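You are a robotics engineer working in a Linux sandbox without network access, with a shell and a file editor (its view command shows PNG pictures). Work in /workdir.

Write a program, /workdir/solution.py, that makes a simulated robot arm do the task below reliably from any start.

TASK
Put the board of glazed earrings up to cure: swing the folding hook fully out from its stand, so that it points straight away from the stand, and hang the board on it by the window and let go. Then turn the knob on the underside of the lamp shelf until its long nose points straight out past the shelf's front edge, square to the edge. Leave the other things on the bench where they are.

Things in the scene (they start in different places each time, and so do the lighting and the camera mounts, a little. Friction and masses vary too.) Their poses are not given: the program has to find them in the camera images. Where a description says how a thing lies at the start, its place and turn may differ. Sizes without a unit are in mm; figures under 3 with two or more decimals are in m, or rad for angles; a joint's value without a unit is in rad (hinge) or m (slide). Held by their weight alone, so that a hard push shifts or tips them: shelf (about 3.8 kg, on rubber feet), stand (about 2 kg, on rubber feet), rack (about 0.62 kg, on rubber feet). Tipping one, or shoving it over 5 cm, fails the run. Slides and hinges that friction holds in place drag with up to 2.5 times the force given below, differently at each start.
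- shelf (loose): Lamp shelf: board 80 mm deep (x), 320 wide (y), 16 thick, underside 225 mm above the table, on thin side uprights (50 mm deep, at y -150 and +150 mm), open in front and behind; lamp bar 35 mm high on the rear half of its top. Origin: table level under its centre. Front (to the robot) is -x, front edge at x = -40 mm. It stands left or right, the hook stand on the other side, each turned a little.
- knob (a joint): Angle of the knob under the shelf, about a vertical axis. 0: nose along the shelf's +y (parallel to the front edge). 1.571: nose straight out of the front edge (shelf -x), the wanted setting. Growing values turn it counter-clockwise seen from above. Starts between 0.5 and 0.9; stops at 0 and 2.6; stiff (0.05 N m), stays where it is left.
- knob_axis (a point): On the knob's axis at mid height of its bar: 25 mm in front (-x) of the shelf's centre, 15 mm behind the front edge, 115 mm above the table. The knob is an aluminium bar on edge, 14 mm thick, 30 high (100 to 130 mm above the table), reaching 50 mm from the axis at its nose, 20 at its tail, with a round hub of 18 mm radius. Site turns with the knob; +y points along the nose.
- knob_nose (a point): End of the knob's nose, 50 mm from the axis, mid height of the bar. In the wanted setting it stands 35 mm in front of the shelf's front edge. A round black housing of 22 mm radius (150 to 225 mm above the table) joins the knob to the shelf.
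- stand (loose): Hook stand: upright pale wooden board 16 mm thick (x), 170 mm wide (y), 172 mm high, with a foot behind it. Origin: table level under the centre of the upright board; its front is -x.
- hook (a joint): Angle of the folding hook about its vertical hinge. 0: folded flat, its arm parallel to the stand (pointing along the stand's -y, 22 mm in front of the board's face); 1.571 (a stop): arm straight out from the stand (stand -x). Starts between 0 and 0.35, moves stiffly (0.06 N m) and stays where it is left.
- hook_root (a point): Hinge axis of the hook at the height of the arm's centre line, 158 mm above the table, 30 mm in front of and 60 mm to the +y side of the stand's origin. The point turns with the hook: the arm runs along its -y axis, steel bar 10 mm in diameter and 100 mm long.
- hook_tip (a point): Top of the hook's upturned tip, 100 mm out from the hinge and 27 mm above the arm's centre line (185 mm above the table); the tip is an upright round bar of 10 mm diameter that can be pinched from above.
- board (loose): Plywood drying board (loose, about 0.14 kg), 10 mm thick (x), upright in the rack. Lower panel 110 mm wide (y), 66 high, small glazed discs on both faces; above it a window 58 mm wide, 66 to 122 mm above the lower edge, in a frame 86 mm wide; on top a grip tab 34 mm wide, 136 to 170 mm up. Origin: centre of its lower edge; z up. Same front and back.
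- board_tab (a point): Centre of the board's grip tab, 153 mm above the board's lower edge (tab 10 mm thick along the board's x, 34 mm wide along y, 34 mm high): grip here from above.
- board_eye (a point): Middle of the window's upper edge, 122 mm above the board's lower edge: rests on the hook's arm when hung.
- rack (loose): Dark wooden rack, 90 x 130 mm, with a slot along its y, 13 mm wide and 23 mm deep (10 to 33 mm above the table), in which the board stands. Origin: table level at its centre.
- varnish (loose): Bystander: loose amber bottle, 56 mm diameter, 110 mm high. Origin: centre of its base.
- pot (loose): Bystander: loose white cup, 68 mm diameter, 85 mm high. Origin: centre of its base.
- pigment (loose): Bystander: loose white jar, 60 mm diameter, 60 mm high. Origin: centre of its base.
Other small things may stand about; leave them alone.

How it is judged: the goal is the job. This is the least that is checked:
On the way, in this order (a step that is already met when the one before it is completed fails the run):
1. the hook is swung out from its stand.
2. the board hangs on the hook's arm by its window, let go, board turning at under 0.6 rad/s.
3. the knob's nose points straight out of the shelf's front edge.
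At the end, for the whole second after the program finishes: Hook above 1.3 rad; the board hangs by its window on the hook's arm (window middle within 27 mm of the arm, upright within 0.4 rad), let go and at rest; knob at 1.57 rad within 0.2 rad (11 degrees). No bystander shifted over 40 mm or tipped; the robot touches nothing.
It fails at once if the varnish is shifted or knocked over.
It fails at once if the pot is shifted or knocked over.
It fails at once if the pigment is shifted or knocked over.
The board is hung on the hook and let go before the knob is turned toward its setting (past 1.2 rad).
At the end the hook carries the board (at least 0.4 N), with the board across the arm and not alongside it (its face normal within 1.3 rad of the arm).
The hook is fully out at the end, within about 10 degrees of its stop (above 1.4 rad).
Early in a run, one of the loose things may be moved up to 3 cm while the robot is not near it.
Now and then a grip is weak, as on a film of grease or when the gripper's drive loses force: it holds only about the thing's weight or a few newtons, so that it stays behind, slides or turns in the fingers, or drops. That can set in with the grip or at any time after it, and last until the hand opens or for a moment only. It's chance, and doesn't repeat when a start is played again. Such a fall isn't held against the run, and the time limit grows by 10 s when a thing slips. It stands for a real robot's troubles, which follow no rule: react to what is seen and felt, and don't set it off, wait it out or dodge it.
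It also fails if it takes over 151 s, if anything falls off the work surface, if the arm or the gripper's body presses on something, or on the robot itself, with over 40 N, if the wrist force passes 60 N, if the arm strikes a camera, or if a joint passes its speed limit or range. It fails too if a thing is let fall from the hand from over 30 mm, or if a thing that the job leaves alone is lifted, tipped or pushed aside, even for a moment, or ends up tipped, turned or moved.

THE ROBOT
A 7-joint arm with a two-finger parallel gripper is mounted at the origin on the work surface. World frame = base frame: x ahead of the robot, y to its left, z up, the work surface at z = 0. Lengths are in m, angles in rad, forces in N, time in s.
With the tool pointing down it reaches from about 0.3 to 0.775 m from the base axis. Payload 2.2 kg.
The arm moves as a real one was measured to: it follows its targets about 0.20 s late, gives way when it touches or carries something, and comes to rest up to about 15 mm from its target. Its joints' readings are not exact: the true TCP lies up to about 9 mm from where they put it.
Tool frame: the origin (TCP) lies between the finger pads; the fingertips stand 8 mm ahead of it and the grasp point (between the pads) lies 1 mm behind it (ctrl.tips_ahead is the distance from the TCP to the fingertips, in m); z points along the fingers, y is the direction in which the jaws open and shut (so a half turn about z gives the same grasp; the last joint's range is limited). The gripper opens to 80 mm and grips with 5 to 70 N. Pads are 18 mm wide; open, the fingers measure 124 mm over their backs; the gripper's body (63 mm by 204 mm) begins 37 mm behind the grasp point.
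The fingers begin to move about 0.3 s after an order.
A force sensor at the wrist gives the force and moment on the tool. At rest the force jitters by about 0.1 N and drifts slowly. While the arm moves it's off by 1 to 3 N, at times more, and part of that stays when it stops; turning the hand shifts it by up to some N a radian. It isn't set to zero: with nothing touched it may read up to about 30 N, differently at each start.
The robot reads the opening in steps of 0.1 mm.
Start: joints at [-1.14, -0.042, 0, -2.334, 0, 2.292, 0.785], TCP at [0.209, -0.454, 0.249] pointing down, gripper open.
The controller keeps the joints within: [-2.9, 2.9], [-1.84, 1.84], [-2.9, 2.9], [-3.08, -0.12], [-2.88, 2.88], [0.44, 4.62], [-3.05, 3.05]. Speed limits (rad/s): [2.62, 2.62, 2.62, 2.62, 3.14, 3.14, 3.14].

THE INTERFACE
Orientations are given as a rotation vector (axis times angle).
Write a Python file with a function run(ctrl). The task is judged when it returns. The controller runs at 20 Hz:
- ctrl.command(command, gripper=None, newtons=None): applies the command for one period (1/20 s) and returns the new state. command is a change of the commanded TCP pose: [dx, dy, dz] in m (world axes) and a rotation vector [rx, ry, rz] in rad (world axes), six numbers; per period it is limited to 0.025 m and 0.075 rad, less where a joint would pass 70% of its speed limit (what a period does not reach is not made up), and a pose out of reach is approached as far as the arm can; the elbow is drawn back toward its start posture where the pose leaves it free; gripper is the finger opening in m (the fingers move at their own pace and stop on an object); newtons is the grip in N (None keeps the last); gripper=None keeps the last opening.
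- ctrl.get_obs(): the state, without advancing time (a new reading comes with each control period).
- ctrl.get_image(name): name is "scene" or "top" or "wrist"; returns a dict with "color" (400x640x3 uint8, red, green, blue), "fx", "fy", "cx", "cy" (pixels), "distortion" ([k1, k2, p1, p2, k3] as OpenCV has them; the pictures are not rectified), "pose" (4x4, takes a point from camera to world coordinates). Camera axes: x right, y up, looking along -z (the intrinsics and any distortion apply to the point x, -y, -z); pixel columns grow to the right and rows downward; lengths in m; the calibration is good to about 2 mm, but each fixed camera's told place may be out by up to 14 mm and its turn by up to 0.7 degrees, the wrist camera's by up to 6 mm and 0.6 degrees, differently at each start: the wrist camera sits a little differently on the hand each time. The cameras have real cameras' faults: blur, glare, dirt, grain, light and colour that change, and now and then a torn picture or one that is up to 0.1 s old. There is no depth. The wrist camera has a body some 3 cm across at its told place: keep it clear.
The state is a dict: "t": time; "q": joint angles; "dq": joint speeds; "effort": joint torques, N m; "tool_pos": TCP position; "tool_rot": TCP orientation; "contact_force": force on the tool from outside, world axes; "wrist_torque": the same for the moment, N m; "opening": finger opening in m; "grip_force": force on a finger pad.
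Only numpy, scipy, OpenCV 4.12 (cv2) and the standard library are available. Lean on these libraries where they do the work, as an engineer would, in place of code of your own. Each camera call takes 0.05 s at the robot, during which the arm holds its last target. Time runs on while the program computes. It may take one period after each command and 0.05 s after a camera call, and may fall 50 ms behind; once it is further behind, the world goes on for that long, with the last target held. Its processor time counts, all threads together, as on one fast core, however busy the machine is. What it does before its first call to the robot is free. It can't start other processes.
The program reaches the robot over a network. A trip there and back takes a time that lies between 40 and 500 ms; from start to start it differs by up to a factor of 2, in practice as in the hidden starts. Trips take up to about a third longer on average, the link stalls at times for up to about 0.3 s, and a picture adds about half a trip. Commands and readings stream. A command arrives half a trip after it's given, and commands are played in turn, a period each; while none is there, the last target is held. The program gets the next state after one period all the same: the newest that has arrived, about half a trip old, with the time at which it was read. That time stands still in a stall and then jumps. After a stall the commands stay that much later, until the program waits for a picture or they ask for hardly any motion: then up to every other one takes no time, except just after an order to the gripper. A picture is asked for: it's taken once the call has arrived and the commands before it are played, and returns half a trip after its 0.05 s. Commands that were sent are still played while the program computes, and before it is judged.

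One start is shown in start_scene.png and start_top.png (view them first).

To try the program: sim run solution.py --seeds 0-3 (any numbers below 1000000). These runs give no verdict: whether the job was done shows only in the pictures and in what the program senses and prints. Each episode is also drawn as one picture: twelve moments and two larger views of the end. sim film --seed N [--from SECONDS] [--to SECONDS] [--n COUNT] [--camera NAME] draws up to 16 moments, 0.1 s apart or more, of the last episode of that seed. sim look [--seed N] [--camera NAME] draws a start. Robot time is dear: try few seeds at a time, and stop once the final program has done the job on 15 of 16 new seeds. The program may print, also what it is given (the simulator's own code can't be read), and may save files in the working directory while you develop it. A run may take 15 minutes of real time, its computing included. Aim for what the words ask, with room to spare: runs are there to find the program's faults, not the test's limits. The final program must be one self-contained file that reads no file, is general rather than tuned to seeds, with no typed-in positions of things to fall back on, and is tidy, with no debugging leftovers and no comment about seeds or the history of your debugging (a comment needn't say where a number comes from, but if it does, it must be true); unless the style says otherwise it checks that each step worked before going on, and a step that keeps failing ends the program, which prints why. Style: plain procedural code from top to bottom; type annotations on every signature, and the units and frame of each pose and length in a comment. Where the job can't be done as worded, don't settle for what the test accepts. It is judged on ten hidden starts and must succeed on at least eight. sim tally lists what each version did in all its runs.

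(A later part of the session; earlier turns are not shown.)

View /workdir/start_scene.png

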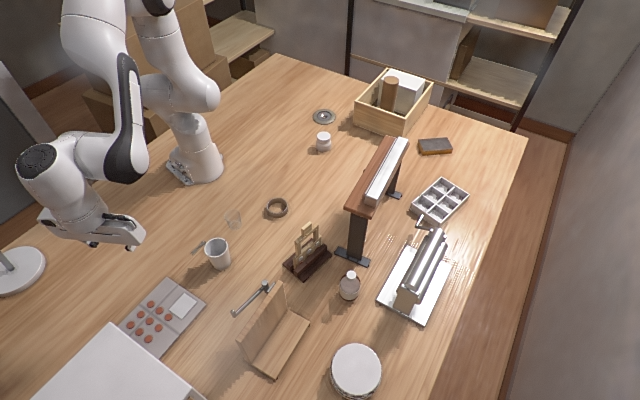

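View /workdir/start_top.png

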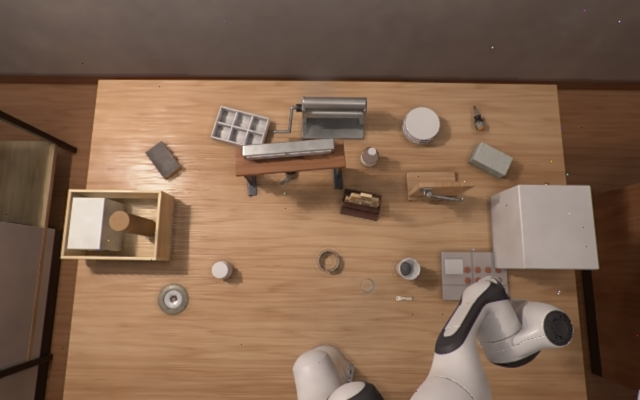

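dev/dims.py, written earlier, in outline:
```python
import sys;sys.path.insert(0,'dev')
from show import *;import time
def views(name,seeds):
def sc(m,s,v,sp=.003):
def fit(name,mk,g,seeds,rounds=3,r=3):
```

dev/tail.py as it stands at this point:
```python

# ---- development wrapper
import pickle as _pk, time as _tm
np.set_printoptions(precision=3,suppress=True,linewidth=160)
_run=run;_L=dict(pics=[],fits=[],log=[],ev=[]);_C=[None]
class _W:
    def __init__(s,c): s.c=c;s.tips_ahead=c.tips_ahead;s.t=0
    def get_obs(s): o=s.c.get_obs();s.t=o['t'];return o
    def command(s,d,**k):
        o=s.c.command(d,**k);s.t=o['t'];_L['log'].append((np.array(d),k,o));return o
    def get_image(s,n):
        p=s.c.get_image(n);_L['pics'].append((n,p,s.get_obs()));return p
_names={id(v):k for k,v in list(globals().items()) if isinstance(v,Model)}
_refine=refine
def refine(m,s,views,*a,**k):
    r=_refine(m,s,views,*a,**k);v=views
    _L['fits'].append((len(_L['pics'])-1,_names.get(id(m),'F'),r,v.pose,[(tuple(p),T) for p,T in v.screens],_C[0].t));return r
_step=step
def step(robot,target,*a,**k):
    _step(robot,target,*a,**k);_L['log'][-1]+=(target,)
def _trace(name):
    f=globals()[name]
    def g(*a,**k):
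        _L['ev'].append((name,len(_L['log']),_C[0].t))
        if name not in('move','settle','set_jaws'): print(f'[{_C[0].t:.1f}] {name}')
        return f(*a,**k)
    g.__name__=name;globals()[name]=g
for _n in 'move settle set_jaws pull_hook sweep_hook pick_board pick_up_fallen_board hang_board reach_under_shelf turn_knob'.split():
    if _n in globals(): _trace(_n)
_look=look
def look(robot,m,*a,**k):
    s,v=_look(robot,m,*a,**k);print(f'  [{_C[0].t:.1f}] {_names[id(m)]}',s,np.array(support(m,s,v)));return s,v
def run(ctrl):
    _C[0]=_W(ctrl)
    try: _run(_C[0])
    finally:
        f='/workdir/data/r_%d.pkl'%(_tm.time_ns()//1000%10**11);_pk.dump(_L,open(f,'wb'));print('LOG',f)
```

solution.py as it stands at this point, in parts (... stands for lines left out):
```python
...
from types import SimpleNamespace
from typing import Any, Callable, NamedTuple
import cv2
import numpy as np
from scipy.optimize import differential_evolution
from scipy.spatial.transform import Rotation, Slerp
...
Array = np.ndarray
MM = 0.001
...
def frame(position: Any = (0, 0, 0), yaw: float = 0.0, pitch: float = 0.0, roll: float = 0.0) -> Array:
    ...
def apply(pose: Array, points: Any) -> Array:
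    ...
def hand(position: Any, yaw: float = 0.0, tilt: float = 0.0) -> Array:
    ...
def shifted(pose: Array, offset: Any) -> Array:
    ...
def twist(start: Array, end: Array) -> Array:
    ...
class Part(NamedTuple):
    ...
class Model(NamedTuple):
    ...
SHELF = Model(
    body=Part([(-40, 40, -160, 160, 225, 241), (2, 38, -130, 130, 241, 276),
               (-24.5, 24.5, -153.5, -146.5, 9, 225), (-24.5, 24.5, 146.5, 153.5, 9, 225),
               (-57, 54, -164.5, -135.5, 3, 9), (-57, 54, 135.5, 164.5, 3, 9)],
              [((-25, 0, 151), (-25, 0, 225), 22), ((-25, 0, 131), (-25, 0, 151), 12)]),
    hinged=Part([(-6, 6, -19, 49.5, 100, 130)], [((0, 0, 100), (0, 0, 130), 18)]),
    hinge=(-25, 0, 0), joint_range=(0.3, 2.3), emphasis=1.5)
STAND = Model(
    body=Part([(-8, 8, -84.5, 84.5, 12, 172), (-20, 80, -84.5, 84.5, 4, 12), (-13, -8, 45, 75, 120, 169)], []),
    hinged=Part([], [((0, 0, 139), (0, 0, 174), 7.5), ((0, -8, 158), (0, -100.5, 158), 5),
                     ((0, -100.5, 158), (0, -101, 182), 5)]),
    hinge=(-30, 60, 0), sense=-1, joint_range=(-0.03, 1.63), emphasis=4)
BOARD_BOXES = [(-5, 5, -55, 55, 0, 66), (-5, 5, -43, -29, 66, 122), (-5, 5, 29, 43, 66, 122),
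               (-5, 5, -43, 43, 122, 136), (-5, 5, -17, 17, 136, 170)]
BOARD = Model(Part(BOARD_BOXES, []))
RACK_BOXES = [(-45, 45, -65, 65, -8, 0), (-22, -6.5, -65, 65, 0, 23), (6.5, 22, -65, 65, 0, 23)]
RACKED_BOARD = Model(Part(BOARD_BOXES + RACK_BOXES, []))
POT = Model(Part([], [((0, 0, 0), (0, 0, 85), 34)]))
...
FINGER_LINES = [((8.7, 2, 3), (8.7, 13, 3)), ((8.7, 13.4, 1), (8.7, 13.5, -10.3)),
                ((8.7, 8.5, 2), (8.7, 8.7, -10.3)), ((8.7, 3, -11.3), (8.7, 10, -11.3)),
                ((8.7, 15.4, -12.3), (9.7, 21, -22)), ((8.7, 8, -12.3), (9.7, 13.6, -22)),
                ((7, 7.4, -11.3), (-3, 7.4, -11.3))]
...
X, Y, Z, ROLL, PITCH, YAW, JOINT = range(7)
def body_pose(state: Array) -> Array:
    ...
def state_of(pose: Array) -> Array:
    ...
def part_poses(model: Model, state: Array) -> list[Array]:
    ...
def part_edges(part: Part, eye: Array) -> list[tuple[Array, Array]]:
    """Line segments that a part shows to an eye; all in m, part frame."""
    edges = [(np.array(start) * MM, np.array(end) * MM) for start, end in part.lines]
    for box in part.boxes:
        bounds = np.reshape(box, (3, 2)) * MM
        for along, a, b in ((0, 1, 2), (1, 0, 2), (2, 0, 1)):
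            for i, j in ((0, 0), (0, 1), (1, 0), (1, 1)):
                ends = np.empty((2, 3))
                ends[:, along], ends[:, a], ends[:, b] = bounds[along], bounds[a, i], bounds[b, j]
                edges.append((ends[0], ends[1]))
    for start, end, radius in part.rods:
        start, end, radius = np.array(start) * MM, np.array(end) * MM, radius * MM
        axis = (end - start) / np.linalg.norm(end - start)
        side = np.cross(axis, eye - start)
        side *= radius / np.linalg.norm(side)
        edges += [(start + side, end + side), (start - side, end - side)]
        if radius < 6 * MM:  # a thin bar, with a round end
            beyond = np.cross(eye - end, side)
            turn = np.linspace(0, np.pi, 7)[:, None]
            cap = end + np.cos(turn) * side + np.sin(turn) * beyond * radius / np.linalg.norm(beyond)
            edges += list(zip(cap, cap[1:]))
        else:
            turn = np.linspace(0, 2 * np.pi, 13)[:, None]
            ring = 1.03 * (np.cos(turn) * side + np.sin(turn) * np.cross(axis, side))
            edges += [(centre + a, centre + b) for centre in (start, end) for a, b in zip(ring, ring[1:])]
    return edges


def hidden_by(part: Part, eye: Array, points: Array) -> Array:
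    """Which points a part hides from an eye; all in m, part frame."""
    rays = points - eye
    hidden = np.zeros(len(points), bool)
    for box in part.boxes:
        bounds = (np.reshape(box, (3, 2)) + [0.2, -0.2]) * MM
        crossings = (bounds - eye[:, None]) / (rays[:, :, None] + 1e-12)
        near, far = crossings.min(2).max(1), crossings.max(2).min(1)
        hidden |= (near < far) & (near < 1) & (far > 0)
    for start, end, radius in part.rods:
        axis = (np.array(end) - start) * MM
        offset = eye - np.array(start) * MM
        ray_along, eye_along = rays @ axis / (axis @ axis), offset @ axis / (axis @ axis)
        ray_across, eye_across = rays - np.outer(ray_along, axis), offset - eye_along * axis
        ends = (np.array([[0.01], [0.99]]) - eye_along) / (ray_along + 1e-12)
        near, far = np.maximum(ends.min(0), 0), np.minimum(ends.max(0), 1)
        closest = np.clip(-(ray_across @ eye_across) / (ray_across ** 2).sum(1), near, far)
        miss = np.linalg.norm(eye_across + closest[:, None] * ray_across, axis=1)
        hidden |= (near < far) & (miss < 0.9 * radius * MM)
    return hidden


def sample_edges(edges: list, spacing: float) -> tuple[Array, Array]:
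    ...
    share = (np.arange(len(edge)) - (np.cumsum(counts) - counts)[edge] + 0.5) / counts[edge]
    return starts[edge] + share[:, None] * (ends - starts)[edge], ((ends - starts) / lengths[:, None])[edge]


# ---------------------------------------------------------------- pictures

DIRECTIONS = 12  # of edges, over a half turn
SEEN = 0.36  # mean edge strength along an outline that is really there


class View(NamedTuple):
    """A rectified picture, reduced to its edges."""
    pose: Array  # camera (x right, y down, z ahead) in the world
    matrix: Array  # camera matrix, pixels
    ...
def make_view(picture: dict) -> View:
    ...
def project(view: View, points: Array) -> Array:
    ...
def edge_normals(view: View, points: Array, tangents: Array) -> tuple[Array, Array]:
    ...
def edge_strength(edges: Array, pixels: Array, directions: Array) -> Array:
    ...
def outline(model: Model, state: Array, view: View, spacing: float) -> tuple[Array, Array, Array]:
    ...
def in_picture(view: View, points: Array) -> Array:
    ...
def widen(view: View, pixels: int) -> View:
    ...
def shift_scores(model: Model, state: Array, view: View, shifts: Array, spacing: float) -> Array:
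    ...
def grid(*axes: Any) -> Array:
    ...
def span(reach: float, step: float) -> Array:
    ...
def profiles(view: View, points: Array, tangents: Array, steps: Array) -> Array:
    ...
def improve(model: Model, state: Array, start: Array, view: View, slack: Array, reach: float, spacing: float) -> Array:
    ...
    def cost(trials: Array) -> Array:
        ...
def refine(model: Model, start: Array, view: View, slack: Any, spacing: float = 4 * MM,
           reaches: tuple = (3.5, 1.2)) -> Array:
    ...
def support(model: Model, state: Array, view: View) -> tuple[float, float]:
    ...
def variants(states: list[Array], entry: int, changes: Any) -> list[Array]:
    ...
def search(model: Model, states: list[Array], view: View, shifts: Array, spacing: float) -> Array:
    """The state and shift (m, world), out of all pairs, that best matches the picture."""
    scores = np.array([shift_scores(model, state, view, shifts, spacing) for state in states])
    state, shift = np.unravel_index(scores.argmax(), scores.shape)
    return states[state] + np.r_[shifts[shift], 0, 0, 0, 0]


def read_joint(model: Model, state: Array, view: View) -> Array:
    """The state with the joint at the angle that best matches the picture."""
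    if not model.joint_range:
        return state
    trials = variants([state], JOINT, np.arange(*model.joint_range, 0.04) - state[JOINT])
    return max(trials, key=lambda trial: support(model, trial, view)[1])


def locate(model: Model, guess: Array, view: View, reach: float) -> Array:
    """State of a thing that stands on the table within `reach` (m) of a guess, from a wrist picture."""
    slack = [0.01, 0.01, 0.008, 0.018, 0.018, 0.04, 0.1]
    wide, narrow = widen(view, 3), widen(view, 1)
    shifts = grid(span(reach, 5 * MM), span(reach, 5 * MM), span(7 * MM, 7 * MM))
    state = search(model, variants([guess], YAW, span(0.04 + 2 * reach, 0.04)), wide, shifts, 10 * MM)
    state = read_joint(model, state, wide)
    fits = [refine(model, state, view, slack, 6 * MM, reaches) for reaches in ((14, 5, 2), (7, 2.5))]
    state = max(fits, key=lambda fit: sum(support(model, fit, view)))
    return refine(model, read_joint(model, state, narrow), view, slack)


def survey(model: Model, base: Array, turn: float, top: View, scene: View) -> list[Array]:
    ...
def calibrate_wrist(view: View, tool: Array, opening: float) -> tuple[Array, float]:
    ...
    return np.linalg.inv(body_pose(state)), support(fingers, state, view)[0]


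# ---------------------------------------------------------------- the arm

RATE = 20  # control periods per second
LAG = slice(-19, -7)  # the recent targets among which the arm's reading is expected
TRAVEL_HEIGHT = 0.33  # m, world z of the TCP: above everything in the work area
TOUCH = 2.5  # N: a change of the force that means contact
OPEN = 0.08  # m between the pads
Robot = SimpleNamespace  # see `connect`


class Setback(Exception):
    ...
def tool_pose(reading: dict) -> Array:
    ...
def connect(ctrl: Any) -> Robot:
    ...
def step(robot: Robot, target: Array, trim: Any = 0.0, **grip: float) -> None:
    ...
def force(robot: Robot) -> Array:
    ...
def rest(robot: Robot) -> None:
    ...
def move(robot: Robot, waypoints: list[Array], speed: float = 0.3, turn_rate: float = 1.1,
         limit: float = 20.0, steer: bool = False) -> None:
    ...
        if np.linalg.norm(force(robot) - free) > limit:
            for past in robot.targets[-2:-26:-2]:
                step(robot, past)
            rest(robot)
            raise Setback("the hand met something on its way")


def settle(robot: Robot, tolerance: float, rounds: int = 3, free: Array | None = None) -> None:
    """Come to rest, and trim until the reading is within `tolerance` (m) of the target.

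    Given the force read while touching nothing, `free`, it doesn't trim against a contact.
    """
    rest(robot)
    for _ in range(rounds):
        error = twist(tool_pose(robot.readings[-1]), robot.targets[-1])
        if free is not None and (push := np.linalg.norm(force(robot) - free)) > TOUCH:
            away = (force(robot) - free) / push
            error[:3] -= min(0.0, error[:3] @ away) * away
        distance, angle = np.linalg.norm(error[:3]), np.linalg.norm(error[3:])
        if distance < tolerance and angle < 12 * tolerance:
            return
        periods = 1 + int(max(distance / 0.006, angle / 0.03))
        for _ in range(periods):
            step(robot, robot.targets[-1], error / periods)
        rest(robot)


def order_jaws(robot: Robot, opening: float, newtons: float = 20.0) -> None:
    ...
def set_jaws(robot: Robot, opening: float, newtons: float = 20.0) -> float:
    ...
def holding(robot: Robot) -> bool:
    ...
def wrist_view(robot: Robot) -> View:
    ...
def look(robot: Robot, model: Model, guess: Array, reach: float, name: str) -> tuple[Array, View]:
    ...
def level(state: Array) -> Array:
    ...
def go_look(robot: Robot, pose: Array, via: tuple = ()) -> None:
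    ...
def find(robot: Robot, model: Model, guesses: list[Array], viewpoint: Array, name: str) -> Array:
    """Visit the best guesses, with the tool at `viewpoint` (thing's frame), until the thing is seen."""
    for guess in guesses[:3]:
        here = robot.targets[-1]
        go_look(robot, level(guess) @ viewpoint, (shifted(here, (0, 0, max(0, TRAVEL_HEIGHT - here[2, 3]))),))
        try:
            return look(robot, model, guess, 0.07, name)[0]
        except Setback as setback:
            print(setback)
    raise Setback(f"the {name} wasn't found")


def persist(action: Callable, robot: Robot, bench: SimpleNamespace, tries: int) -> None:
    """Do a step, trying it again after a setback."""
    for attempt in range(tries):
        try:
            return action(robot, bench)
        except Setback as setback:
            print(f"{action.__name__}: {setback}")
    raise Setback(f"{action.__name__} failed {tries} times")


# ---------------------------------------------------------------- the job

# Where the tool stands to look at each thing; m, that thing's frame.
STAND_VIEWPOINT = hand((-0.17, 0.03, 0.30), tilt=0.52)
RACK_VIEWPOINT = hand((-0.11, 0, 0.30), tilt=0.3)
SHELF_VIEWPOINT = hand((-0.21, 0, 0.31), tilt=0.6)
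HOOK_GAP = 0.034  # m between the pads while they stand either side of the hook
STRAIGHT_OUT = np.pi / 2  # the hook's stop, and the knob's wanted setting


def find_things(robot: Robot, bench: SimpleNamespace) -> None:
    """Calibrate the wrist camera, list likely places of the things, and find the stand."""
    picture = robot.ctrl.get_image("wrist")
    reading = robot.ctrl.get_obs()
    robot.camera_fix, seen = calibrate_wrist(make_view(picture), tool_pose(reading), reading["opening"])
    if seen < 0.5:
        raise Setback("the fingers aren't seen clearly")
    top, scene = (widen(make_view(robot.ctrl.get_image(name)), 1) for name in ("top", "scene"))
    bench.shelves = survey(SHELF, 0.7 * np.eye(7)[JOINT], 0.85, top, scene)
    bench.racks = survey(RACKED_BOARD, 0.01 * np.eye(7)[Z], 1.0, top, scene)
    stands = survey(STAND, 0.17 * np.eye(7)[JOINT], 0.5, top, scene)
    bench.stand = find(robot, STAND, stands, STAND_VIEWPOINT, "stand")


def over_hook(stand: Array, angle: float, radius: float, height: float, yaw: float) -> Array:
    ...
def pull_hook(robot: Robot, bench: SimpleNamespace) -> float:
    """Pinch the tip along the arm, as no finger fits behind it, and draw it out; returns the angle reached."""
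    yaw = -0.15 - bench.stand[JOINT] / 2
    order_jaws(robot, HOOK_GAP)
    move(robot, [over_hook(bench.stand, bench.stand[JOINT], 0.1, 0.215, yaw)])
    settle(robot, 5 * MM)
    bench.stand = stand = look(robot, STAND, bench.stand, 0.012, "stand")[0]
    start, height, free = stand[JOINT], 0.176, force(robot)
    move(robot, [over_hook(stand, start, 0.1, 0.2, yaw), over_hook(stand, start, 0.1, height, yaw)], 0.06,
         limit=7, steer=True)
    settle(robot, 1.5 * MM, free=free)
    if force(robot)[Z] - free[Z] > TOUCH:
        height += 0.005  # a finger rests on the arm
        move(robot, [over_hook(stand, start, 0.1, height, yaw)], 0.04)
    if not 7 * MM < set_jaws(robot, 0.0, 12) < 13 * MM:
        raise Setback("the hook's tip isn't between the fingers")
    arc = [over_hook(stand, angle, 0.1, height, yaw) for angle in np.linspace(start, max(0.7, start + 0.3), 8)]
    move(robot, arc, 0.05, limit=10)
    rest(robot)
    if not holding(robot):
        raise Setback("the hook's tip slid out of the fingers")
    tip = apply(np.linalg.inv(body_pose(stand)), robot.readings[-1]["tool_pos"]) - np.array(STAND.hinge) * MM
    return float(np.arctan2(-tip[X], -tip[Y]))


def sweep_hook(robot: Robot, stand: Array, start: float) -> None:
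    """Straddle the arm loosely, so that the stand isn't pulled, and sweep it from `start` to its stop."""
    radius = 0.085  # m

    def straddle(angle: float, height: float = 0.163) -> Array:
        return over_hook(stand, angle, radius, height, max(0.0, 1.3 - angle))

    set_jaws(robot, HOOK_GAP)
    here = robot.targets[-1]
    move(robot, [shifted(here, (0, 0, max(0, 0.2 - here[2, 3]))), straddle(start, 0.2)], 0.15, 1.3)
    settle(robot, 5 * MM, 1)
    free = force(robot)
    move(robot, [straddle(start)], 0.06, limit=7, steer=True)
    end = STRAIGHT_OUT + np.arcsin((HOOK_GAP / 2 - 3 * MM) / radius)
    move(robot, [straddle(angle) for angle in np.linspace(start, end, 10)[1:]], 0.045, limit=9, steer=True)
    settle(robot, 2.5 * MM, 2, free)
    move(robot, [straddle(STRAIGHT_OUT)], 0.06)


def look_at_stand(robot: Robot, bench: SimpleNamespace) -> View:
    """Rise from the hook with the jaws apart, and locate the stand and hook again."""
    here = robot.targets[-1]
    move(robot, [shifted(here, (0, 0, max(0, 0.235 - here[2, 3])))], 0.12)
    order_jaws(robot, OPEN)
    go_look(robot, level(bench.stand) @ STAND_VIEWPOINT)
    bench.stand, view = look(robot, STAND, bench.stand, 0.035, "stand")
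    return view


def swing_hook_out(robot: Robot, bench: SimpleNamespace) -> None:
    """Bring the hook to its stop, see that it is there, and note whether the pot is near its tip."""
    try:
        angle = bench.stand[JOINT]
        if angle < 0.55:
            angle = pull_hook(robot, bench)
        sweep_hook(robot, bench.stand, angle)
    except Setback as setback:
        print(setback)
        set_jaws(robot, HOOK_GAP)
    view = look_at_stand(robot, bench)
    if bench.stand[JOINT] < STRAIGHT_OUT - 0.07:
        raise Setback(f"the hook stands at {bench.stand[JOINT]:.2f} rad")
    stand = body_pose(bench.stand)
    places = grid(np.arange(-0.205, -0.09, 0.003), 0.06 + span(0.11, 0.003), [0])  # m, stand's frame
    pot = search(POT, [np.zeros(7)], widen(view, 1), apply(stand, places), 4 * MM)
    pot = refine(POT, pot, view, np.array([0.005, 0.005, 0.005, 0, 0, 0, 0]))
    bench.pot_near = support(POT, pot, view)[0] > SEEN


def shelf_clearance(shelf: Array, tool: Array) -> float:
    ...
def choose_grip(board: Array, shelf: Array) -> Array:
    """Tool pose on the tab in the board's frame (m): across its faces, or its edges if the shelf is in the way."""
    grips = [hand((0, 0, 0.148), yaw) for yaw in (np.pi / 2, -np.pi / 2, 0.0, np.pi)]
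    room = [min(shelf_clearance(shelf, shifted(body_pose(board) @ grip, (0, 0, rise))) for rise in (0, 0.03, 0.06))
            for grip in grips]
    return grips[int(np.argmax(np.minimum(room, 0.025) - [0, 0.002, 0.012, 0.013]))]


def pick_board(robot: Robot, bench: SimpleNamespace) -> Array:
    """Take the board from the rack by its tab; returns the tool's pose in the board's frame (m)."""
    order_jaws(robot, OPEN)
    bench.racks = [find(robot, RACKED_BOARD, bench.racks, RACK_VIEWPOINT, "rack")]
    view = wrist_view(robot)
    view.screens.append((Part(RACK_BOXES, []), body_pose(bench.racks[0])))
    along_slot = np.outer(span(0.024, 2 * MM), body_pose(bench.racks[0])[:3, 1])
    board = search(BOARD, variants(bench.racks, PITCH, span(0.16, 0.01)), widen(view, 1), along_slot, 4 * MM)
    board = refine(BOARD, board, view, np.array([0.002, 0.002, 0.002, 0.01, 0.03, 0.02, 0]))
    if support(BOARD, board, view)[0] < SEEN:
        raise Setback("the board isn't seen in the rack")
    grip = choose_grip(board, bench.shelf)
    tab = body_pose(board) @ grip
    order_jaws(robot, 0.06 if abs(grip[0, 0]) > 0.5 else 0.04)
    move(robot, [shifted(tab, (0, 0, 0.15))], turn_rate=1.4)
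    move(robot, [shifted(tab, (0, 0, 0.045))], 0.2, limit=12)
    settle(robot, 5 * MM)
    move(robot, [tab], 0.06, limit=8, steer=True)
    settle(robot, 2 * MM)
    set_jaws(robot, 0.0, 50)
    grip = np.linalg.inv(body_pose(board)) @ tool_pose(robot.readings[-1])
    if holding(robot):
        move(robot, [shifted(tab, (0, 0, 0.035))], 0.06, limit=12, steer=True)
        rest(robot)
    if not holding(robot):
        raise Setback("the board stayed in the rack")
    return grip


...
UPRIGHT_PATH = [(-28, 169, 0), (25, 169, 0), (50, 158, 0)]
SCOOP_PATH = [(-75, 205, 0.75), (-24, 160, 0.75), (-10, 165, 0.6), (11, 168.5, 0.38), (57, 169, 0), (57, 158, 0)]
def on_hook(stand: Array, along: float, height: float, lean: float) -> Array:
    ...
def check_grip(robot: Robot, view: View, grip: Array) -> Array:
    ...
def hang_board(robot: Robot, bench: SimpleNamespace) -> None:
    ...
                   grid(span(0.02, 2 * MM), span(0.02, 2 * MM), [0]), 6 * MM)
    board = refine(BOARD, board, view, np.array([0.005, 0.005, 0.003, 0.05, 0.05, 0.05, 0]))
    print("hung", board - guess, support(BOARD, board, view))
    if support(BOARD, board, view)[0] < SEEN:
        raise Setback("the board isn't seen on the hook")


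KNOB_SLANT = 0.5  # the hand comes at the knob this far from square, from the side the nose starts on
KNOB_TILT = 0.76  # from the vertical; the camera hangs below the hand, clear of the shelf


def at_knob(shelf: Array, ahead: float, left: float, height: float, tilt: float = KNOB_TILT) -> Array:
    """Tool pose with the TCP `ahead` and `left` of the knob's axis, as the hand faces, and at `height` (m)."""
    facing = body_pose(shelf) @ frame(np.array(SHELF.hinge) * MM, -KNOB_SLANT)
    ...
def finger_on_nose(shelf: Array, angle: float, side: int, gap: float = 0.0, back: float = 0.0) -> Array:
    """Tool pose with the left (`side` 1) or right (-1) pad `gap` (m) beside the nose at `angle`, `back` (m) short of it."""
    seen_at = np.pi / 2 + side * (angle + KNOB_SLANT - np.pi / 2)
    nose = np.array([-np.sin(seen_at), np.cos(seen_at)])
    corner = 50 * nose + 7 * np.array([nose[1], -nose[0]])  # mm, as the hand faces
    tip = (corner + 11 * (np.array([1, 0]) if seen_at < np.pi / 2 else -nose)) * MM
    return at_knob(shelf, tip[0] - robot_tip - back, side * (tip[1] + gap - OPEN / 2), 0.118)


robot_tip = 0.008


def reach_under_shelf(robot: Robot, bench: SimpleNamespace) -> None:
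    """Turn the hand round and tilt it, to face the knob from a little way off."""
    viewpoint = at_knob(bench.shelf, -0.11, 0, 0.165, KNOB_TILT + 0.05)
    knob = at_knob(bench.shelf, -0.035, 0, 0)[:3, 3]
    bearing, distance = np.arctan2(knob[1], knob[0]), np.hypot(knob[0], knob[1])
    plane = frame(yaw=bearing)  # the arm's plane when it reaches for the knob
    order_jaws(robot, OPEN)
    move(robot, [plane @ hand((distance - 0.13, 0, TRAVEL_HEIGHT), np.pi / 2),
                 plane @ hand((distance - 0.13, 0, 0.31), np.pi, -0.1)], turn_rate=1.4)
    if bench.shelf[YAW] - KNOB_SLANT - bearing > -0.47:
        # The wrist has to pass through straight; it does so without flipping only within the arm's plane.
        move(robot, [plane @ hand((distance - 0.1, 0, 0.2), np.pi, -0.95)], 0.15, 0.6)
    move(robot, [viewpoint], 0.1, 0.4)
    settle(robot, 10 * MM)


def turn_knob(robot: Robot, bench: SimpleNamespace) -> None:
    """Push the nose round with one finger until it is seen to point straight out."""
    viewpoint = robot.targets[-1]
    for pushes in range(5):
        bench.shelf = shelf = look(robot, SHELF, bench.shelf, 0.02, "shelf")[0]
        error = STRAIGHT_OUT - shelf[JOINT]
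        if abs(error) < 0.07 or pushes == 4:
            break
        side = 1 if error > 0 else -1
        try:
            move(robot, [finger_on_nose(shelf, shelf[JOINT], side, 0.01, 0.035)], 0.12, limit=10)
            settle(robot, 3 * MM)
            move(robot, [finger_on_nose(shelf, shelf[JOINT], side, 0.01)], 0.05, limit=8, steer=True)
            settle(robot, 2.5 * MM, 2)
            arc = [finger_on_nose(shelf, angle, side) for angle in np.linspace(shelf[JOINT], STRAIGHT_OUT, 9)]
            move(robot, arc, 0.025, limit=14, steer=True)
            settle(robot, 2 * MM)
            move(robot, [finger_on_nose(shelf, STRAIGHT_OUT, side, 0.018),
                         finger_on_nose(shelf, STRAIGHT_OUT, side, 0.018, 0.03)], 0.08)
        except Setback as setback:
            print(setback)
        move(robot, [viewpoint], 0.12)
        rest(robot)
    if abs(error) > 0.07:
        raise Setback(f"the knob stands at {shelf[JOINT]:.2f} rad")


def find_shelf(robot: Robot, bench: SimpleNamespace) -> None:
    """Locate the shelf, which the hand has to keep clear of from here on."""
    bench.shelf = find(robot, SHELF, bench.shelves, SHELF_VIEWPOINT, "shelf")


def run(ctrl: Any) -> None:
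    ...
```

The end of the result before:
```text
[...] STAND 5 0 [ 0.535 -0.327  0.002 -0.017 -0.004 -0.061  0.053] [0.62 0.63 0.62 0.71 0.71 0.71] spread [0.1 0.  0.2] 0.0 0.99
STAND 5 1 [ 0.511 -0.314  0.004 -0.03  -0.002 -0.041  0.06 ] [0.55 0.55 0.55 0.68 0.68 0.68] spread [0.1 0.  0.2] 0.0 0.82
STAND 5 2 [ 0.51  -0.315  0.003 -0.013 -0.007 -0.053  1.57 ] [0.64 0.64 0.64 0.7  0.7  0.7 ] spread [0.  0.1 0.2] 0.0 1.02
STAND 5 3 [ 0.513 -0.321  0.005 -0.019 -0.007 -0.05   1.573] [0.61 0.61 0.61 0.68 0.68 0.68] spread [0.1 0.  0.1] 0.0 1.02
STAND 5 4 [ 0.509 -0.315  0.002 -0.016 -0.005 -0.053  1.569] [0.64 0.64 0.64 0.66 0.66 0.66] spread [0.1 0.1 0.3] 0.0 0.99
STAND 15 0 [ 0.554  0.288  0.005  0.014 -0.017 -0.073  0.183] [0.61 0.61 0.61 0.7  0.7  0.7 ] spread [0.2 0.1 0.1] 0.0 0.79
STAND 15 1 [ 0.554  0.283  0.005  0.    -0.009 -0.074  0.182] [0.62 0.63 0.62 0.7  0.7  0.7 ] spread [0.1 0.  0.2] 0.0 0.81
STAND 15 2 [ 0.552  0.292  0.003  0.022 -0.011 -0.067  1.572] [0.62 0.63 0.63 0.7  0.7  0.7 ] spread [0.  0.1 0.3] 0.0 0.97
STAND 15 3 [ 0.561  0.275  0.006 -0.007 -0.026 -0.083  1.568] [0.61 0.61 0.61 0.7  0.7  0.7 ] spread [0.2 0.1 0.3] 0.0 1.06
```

```bash
cd /workdir; python3 - <<'E'
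s=open('solution.py').read()
def rep(a,b,new):
    global s
    i=s.index(a);j=s.index(b,i) if b else len(s);s=s[:i]+new+s[j:]
rep('    for box in part.boxes:\n        bounds = np.reshape(box, (3, 2)) * MM','    for start, end, radius in part.rods:','''    for box in part.boxes:
        bounds = np.reshape(box, (3, 2)) * MM
        facing = (eye[:, None] - bounds) * [-1, 1] > 0.1 * np.linalg.norm(eye - bounds.mean(1))
        for along, a, b in ((0, 1, 2), (1, 0, 2), (2, 0, 1)):
            for i, j in ((0, 0), (0, 1), (1, 0), (1, 1)):
                if facing[a, i] or facing[b, j]:
                    ends = np.empty((2, 3))
                    ends[:, along], ends[:, a], ends[:, b] = bounds[along], bounds[a, i], bounds[b, j]
                    edges.append((ends[0], ends[1]))
''')
rep('    rays = points - eye','    for start, end, radius in part.rods:','''    rays = points - eye
    bounds = (np.reshape(part.boxes, (-1, 3, 2, 1)) + np.array([[0.2], [-0.2]])) * MM
    low, high = ((bounds[:, :, k] - eye[:, None]) / (rays.T + 1e-12) for k in (0, 1))
    near, far = np.minimum(low, high).max(1), np.maximum(low, high).min(1)
    hidden = ((near < far) & (near < 1) & (far > 0)).any(0)
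''')
rep('def read_joint','def locate','''def read_joint(model: Model, state: Array, view: View) -> Array:
    """The state with the joint at the angle that best matches the picture."""
    if not model.joint_range:
        return state
    trials = variants([state], JOINT, np.arange(*model.joint_range, 0.05) - state[JOINT])
    return max(trials, key=lambda trial: support(model, trial, view)[1])


''')
s=s.replace("    wide, narrow = widen(view, 3), widen(view, 1)\n","    wide = widen(view, 3)\n").replace("read_joint(model, state, narrow), view, slack)","read_joint(model, state, widen(view, 1)), view, slack)")
s=s.replace("SEEN = 0.36 ","SEEN = 0.44 ")
rep('def move','def settle','''def retrace(robot: Robot, mark: int) -> None:
    """Go back the way the hand came, to where it was when `mark` targets had been set."""
    for past in robot.targets[:mark - 2:-1]:
        if not np.allclose(past, robot.targets[-1]):
            step(robot, past)
    rest(robot)


def move(robot: Robot, waypoints: list[Array], speed: float = 0.3, turn_rate: float = 1.1,
         limit: float = 15.0, steer: bool = False) -> None:
    """Go through poses at `speed` (m/s); go back and give up if the force changes by over `limit`.

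    With `steer`, the arm's drift off the path is corrected on the way.
    """
    poses = [robot.targets[-1]] + waypoints
    legs = np.array([twist(a, b) for a, b in zip(poses, poses[1:])])
    seconds = np.maximum(np.linalg.norm(legs[:, :3], axis=1) / speed, np.linalg.norm(legs[:, 3:], axis=1) / turn_rate)
    knots = np.r_[0, np.cumsum(seconds + 1e-4)]
    ramp = np.hanning(8 if speed < 0.1 else 13)[1:-1]
    progress = np.cumsum(np.convolve(np.ones(int(knots[-1] * RATE) + 1), ramp))
    times = np.minimum(progress / progress[-1] * knots[-1], knots[-1])
    turns = Slerp(knots, Rotation.from_matrix([pose[:3, :3] for pose in poses]))(times).as_matrix()
    positions = np.transpose([np.interp(times, knots, [pose[k, 3] for pose in poses]) for k in range(3)])
    free, mark = force(robot), len(robot.targets)
    for position, turn in zip(positions, turns):
        target, trim = frame(position), np.zeros(6)
        target[:3, :3] = turn
        if steer:
            offsets = np.array([past[:3, 3] for past in robot.targets[LAG]]) - robot.readings[-1]["tool_pos"]
            trim[:3] = 0.05 * offsets[np.linalg.norm(offsets, axis=1).argmin()]
        step(robot, target, trim)
        if np.linalg.norm(force(robot) - free) > limit:
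            retrace(robot, mark)
            raise Setback("the hand met something on its way")


def raised(robot: Robot, height: float) -> Array:
    """The present target, lifted to `height` (m, world) if it is lower."""
    return shifted(robot.targets[-1], (0, 0, max(0.0, height - robot.targets[-1][2, 3])))


''')
rep('def look(','def persist','''def upright(robot: Robot, state: Array) -> Array:
    """A standing thing's state without its seeming tilt, which comes from the hand's reading and pivots on the TCP."""
    tcp = tool_pose(robot.readings[-1])[:3, 3]
    under_tcp = apply(np.linalg.inv(body_pose(state)), tcp)
    return np.r_[tcp - apply(frame(yaw=state[YAW]), under_tcp), 0, 0, state[YAW:]]


def look(robot: Robot, model: Model, guess: Array, reach: float, name: str) -> tuple[Array, View]:
    """Locate a standing thing within `reach` (m) of a guess; a bad picture is taken again.

    Returns its state, and the view with the camera's pose corrected so that the thing is upright in it.
    """
    for _ in range(2):
        view = wrist_view(robot)
        seen = locate(model, guess, view, reach)
        body, hinged = support(model, seen, view)
        if body > SEEN and (hinged > 0.8 * SEEN or not model.joint_range):
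            state = upright(robot, seen)
            fix = body_pose(state) @ np.linalg.inv(body_pose(seen))
            return state, view._replace(pose=fix @ view.pose, screens=[(p, fix @ pose) for p, pose in view.screens])
    raise Setback(f"the {name} isn't seen where it was expected")


def go_look(robot: Robot, state: Array, viewpoint: Array, via: tuple = ()) -> None:
    """Travel to a viewpoint, given in the frame on the table under a thing."""
    move(robot, [*via, frame((state[X], state[Y], 0), state[YAW]) @ viewpoint])
    settle(robot, 20 * MM)


def find(robot: Robot, model: Model, guesses: list[Array], viewpoint: Array, name: str) -> tuple[Array, View]:
    """Visit the best guesses until the thing is seen."""
    for guess in guesses[:3]:
        go_look(robot, guess, viewpoint, (raised(robot, TRAVEL_HEIGHT),))
        try:
            return look(robot, model, guess, 0.07, name)
        except Setback as setback:
            print(setback)
    raise Setback(f"the {name} wasn't found")


''')
s=s.replace("RACK_VIEWPOINT = hand((-0.11, 0, 0.30), tilt=0.3)","RACK_VIEWPOINT = hand((-0.15, 0, 0.30), tilt=0.5)")
s=s.replace("TRAVEL_HEIGHT = 0.33","TRAVEL_HEIGHT = 0.32")
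s=s.replace('''STAND_VIEWPOINT, "stand")
''','''STAND_VIEWPOINT, "stand")[0]
''').replace('''SHELF_VIEWPOINT, "shelf")
''','''SHELF_VIEWPOINT, "shelf")[0]
''')
rep('    move(robot, [over_hook(bench.stand, bench.stand[JOINT], 0.1, 0.215','    start, height, free','''    for _ in range(2):  # the stand may have been moved since it was seen
        stand = bench.stand
        move(robot, [over_hook(stand, stand[JOINT], 0.1, 0.22, yaw)])
        settle(robot, 6 * MM)
        bench.stand = look(robot, STAND, stand, 0.04, "stand")[0]
        if np.linalg.norm(bench.stand[:2] - stand[:2]) < 0.015:
            break
    stand = bench.stand
''')
s=s.replace('''    here = robot.targets[-1]
    move(robot, [shifted(here, (0, 0, max(0, 0.2 - here[2, 3]))), straddle''','''    move(robot, [raised(robot, 0.2), straddle''')
rep('def look_at_stand','def swing_hook_out','''def look_at_stand(robot: Robot, bench: SimpleNamespace) -> View:
    """Rise from the hook with the jaws apart, and locate the stand and hook again."""
    move(robot, [raised(robot, 0.245)], 0.12)
    order_jaws(robot, OPEN)
    go_look(robot, bench.stand, STAND_VIEWPOINT)
    bench.stand, view = look(robot, STAND, bench.stand, 0.035, "stand")
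    return view


''')
rep('def pick_board','KNOB_SLANT =','''def grip_tab(robot: Robot, tab: Array, opening: float, newtons: float) -> None:
    """Come down on the tab with the tool to the pose `tab`, and close the jaws from `opening` (m)."""
    order_jaws(robot, opening)
    move(robot, [shifted(tab, (0, 0, TRAVEL_HEIGHT - tab[2, 3]))], turn_rate=1.4)
    move(robot, [shifted(tab, (0, 0, 0.045))], 0.2, limit=10)
    settle(robot, 5 * MM)
    free = force(robot)
    move(robot, [tab], 0.06, limit=8, steer=True)
    settle(robot, 2 * MM, free=free)
    set_jaws(robot, 0.0, newtons)
    if not holding(robot):
        raise Setback("the tab isn't between the fingers")


def board_in_rack(rack: Array, view: View) -> Array | None:
    """State of the board, which may lean or sit anywhere along the slot; None if it isn't there."""
    view = view._replace(screens=view.screens + [(Part(RACK_BOXES, []), body_pose(rack))])
    along_slot = np.outer(span(0.03, 2 * MM), body_pose(rack)[:3, 1])
    board = search(BOARD, variants([rack], PITCH, span(0.16, 0.016)), widen(view, 1), along_slot, 4 * MM)
    board = refine(BOARD, board, view, [0.002, 0.002, 0.003, 0.01, 0.03, 0.02, 0])
    print("in rack", board - rack, support(BOARD, board, view)[0])
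    return board if support(BOARD, board, view)[0] > SEEN else None


def pick_board(robot: Robot, bench: SimpleNamespace) -> Array:
    """Take the board from the rack by its tab; returns the tool's pose in the board's frame (m)."""
    order_jaws(robot, OPEN)
    rack, view = find(robot, RACKED_BOARD, bench.racks, RACK_VIEWPOINT, "rack")
    bench.racks = [rack]
    board = board_in_rack(rack, view)
    if board is None:
        raise Setback("the board isn't seen in the rack")
    grip = choose_grip(board, bench.shelf)
    tab = body_pose(board) @ grip
    grip_tab(robot, tab, 0.06 if abs(grip[0, 0]) > 0.5 else 0.04, 50)
    grip = np.linalg.inv(body_pose(board)) @ tool_pose(robot.readings[-1])
    move(robot, [tab @ frame((0, 0, -0.035))], 0.06, limit=12, steer=True)
    rest(robot)
    if not holding(robot):
        raise Setback("the board stayed in the rack")
    return grip


# Poses of the board on its way onto the hook: the place of the window's centre along the arm from the tip's
# axis and its height (mm, stand's frame), and the lean of the board's top away from the stand (rad).
ABOVE_HOOK = (-65, 295, 0)
UPRIGHT_PATH = [(-28, 285, 0), (-28, 169, 0), (25, 169, 0), (50, 158, 0), (50, 137, 0)]
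# Leaning, the board slides in under the arm with its lower edge higher than the pot.
SCOOP_PATH = [(-75, 260, 0.5), (-75, 205, 0.75), (-24, 160, 0.75), (-10, 165, 0.6), (11, 168.5, 0.38),
              (57, 169, 0), (57, 137, 0)]


def on_hook(stand: Array, along: float, height: float, lean: float) -> Array:
    """World pose of the board for one entry of a path onto the hook."""
    arm = part_poses(STAND, stand)[1]
    window = apply(arm, np.array([0, along - 100, height]) * MM)
    return frame(window, stand[YAW] + STRAIGHT_OUT - stand[JOINT], -lean) @ frame((0, 0, -0.094))


def check_grip(tool: Array, view: View, grip: Array) -> Array:
    """The tool's pose in the board's frame (m) as it is seen now: the board may have slid or turned."""
    turned = [state_of(tool @ frame(pitch=turn) @ np.linalg.inv(grip)) for turn in span(0.6, 0.04)]
    slides = grid(span(0.012, 0.002), [0], np.arange(-0.006, 0.028, 0.002)) @ tool[:3, :3].T
    guesses = state_of(tool @ np.linalg.inv(grip)), search(BOARD, turned, widen(view, 2), slides, 4 * MM)
    firm, slipped = (refine(BOARD, guess, view, [0.003] * 3 + [0.02] * 3 + [0], 2 * MM) for guess in guesses)
    board = slipped if support(BOARD, slipped, view)[0] > support(BOARD, firm, view)[0] + 0.05 else firm
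    print("in hand", firm - guesses[0], support(BOARD, firm, view)[0], slipped - guesses[0], support(BOARD, slipped, view)[0])
    return np.linalg.inv(body_pose(board)) @ tool


def thread_board(robot: Robot, bench: SimpleNamespace) -> None:
    """Carry the board to the hook, pass its window over the tip, set it down on the arm and let go."""
    above = on_hook(bench.stand, *ABOVE_HOOK) @ bench.grip
    move(robot, [raised(robot, above[2, 3]), above], 0.25)
    settle(robot, 15 * MM)
    if not holding(robot):
        raise Setback("the board was dropped")
    bench.stand, view = look(robot, STAND, bench.stand, 0.02, "stand")
    bench.grip = check_grip(view.screens[0][1], view, bench.grip)
    poses = [on_hook(bench.stand, *entry) @ bench.grip for entry in (SCOOP_PATH if bench.pot_near else UPRIGHT_PATH)]
    mark = len(robot.targets)
    try:
        move(robot, poses[:2], 0.12, 0.7, limit=8, steer=True)
        settle(robot, 2.5 * MM)
        free = force(robot)
        move(robot, poses[2:], 0.04, 0.3, limit=8, steer=True)
        settle(robot, 2 * MM, 1, free)
        if np.linalg.norm((force(robot) - free)[:2]) > 6:
            raise Setback("the board is caught on the hook")
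    except Setback:
        retrace(robot, mark)
        raise
    set_jaws(robot, robot.readings[-1]["opening"] + 0.018)


def board_hangs(stand: Array, view: View) -> bool:
    """Whether the board is seen hanging by its window somewhere along the hook's arm."""
    view = view._replace(screens=view.screens + [(STAND.hinged, part_poses(STAND, stand)[1])])
    eye = on_hook(stand, 50, 135, 0) @ frame((0, 0, 0.122))
    poses = [eye @ frame(yaw=yaw, roll=roll) @ frame((0, 0, -0.122)) for yaw in span(0.3, 0.1) for roll in span(0.3, 0.1)]
    shifts = grid(span(0.04, 2 * MM), span(0.024, 2 * MM), [0]) @ eye[:3, :3].T
    board = search(BOARD, [state_of(pose) for pose in poses], widen(view, 2), shifts, 8 * MM)
    board = refine(BOARD, board, view, [0.005, 0.005, 0.003, 0.05, 0.03, 0.05, 0])
    print("hung", board - state_of(poses[24]), support(BOARD, board, view)[0])
    return support(BOARD, board, view)[0] > SEEN


def hang_board(robot: Robot, bench: SimpleNamespace) -> None:
    """Fetch the board unless it is in the hand already, hang it, and see that it hangs."""
    if not holding(robot) or robot.readings[-1]["grip_force"] < 1:
        bench.grip = pick_board(robot, bench)
    thread_board(robot, bench)
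    view = look_at_stand(robot, bench)
    if not board_hangs(bench.stand, view):
        raise Setback("the board isn't seen on the hook")


''')
s=s.replace("robot_tip = 0.008\n\n\n","").replace("tip[0] - robot_tip - back","tip[0] - 0.009 - back")
s=s.replace("viewpoint = at_knob(bench.shelf, -0.11, 0, 0.165, KNOB_TILT + 0.05)","viewpoint = at_knob(bench.shelf, -0.105, -0.015, 0.21)")
s=s.replace('''        bench.shelf = shelf = look(robot, SHELF, bench.shelf, 0.02, "shelf")[0]
''','''        bench.shelf = shelf = look(robot, SHELF, bench.shelf, 0.015, "shelf")[0]
''')
s=s.replace("abs(error) < 0.07","abs(error) < 0.08").replace("abs(error) > 0.07","abs(error) > 0.08")
s=s.replace("move(robot, [viewpoint], 0.12)\n","move(robot, [viewpoint], 0.15)\n")
open('solution.py','w').write(s)
t=open('dev/tail.py').read().replace("'move settle set_jaws pull_hook","'move settle set_jaws thread_board pull_hook");open('dev/tail.py','w').write(t)
E
cat > dev/t9.py <<'E'
import sys;sys.path.insert(0,'dev')
from dims import *
import cProfile,pstats
for sd in (1,2,3,5,15):
    L=load(sd);W=views('STAND',[sd]);print('seed',sd)
    for v,s,p in W:
        if s[6]<1.4: continue
        if v.screens[0][0].boxes[0][3]>-10:
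            T=v.screens[0][1];check_grip(T,v,hand((0,0,.148),np.pi/2))
        else: board_hangs(locate(STAND,s,v,.01),v)
v,s,p=views('SHELF',[1])[1]
cProfile.run('locate(SHELF,s,v,.02);locate(STAND,W[0][1],W[0][0],.04)','/tmp/p');pstats.Stats('/tmp/p').sort_stats('cumtime').print_stats(16)
E
python3 dev/t9.py | cut -c1-170
```

```text
seed 1
hung [ 0.048 -0.008  0.003 -0.223 -0.018  0.32   0.   ] 0.316429913630251
in hand [-0.001 -0.001  0.002 -0.017  0.003  0.003  0.   ] 0.6505459444022473 [-0.001 -0.003 -0.003 -0.013  0.001 -0.01   0.   ] 0.6525187143465367
hung [ 0.003  0.004  0.001  0.111 -0.008  0.013  0.   ] 0.5338904971168155
seed 2
hung [ 0.023 -0.034  0.004 -0.305 -0.01   0.303  0.   ] 0.2765990640515479
in hand [-0.001 -0.004  0.002 -0.012 -0.001 -0.009  0.   ] 0.6605947953236254 [-0.001 -0.004  0.001 -0.012 -0.001 -0.011  0.   ] 0.6621047394185127
hung [ 0.017 -0.     0.002  0.049 -0.012 -0.029  0.   ] 0.48751453628809627
seed 3
hung [-0.027  0.011  0.002  0.21  -0.048 -0.301  0.   ] 0.30255638536556745
in hand [-0.    -0.001  0.    -0.015  0.001 -0.005  0.   ] 0.6180777513343869 [-0.    -0.001  0.    -0.016  0.001 -0.005  0.   ] 0.6198626802167819
hung [ 0.011  0.     0.001  0.103 -0.005 -0.011  0.   ] 0.5171205682269597
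seed 5
hung [ 0.021 -0.034  0.005 -0.292 -0.006  0.226  0.   ] 0.2525823368048816
in hand [-0.001  0.002  0.001 -0.007  0.002 -0.023  0.   ] 0.5805709273726852 [-0.     0.002  0.001 -0.006  0.002 -0.022  0.   ] 0.5811714454933449
hung [ 0.009  0.005  0.001  0.105 -0.001 -0.003  0.   ] 0.5742793196338718
seed 15
hung [-0.009  0.003  0.003 -0.129 -0.05   0.056  0.   ] 0.3719957791841947
in hand [-0.    -0.001 -0.     0.012 -0.005 -0.001  0.   ] 0.4783959865570068 [-0.001 -0.026 -0.015 -0.277 -0.005 -0.002  0.   ] 0.6184938763259747
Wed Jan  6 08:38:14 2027    /tmp/p

         616431 function calls (616127 primitive calls) in 1.517 seconds

   Ordered by: cumulative time
   List reduced from 253 to 16 due to restriction <16>

   ncalls  tottime  percall  cumtime  percall filename:lineno(function)
        1    0.000    0.000    1.516    1.516 {built-in method builtins.exec}
        1    0.000    0.000    1.516    1.516 <string>:1(<module>)
        2    0.000    0.000    1.516    0.758 /workdir/solution.py:363(locate)
        6    0.000    0.000    0.823    0.137 /workdir/solution.py:326(refine)
       14    0.003    0.000    0.822    0.059 /workdir/solution.py:293(improve)
      630    0.001    0.000    0.690    0.001 {built-in method builtins.next}
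   338/34    0.001    0.000    0.589    0.017 {built-in method builtins.max}
      152    0.002    0.000    0.588    0.004 /workdir/solution.py:335(support)
      178    0.020    0.000    0.574    0.003 /workdir/solution.py:235(outline)
        4    0.000    0.000    0.572    0.143 /workdir/solution.py:355(read_joint)
      148    0.000    0.000    0.571    0.004 /workdir/solution.py:360(<lambda>)
```

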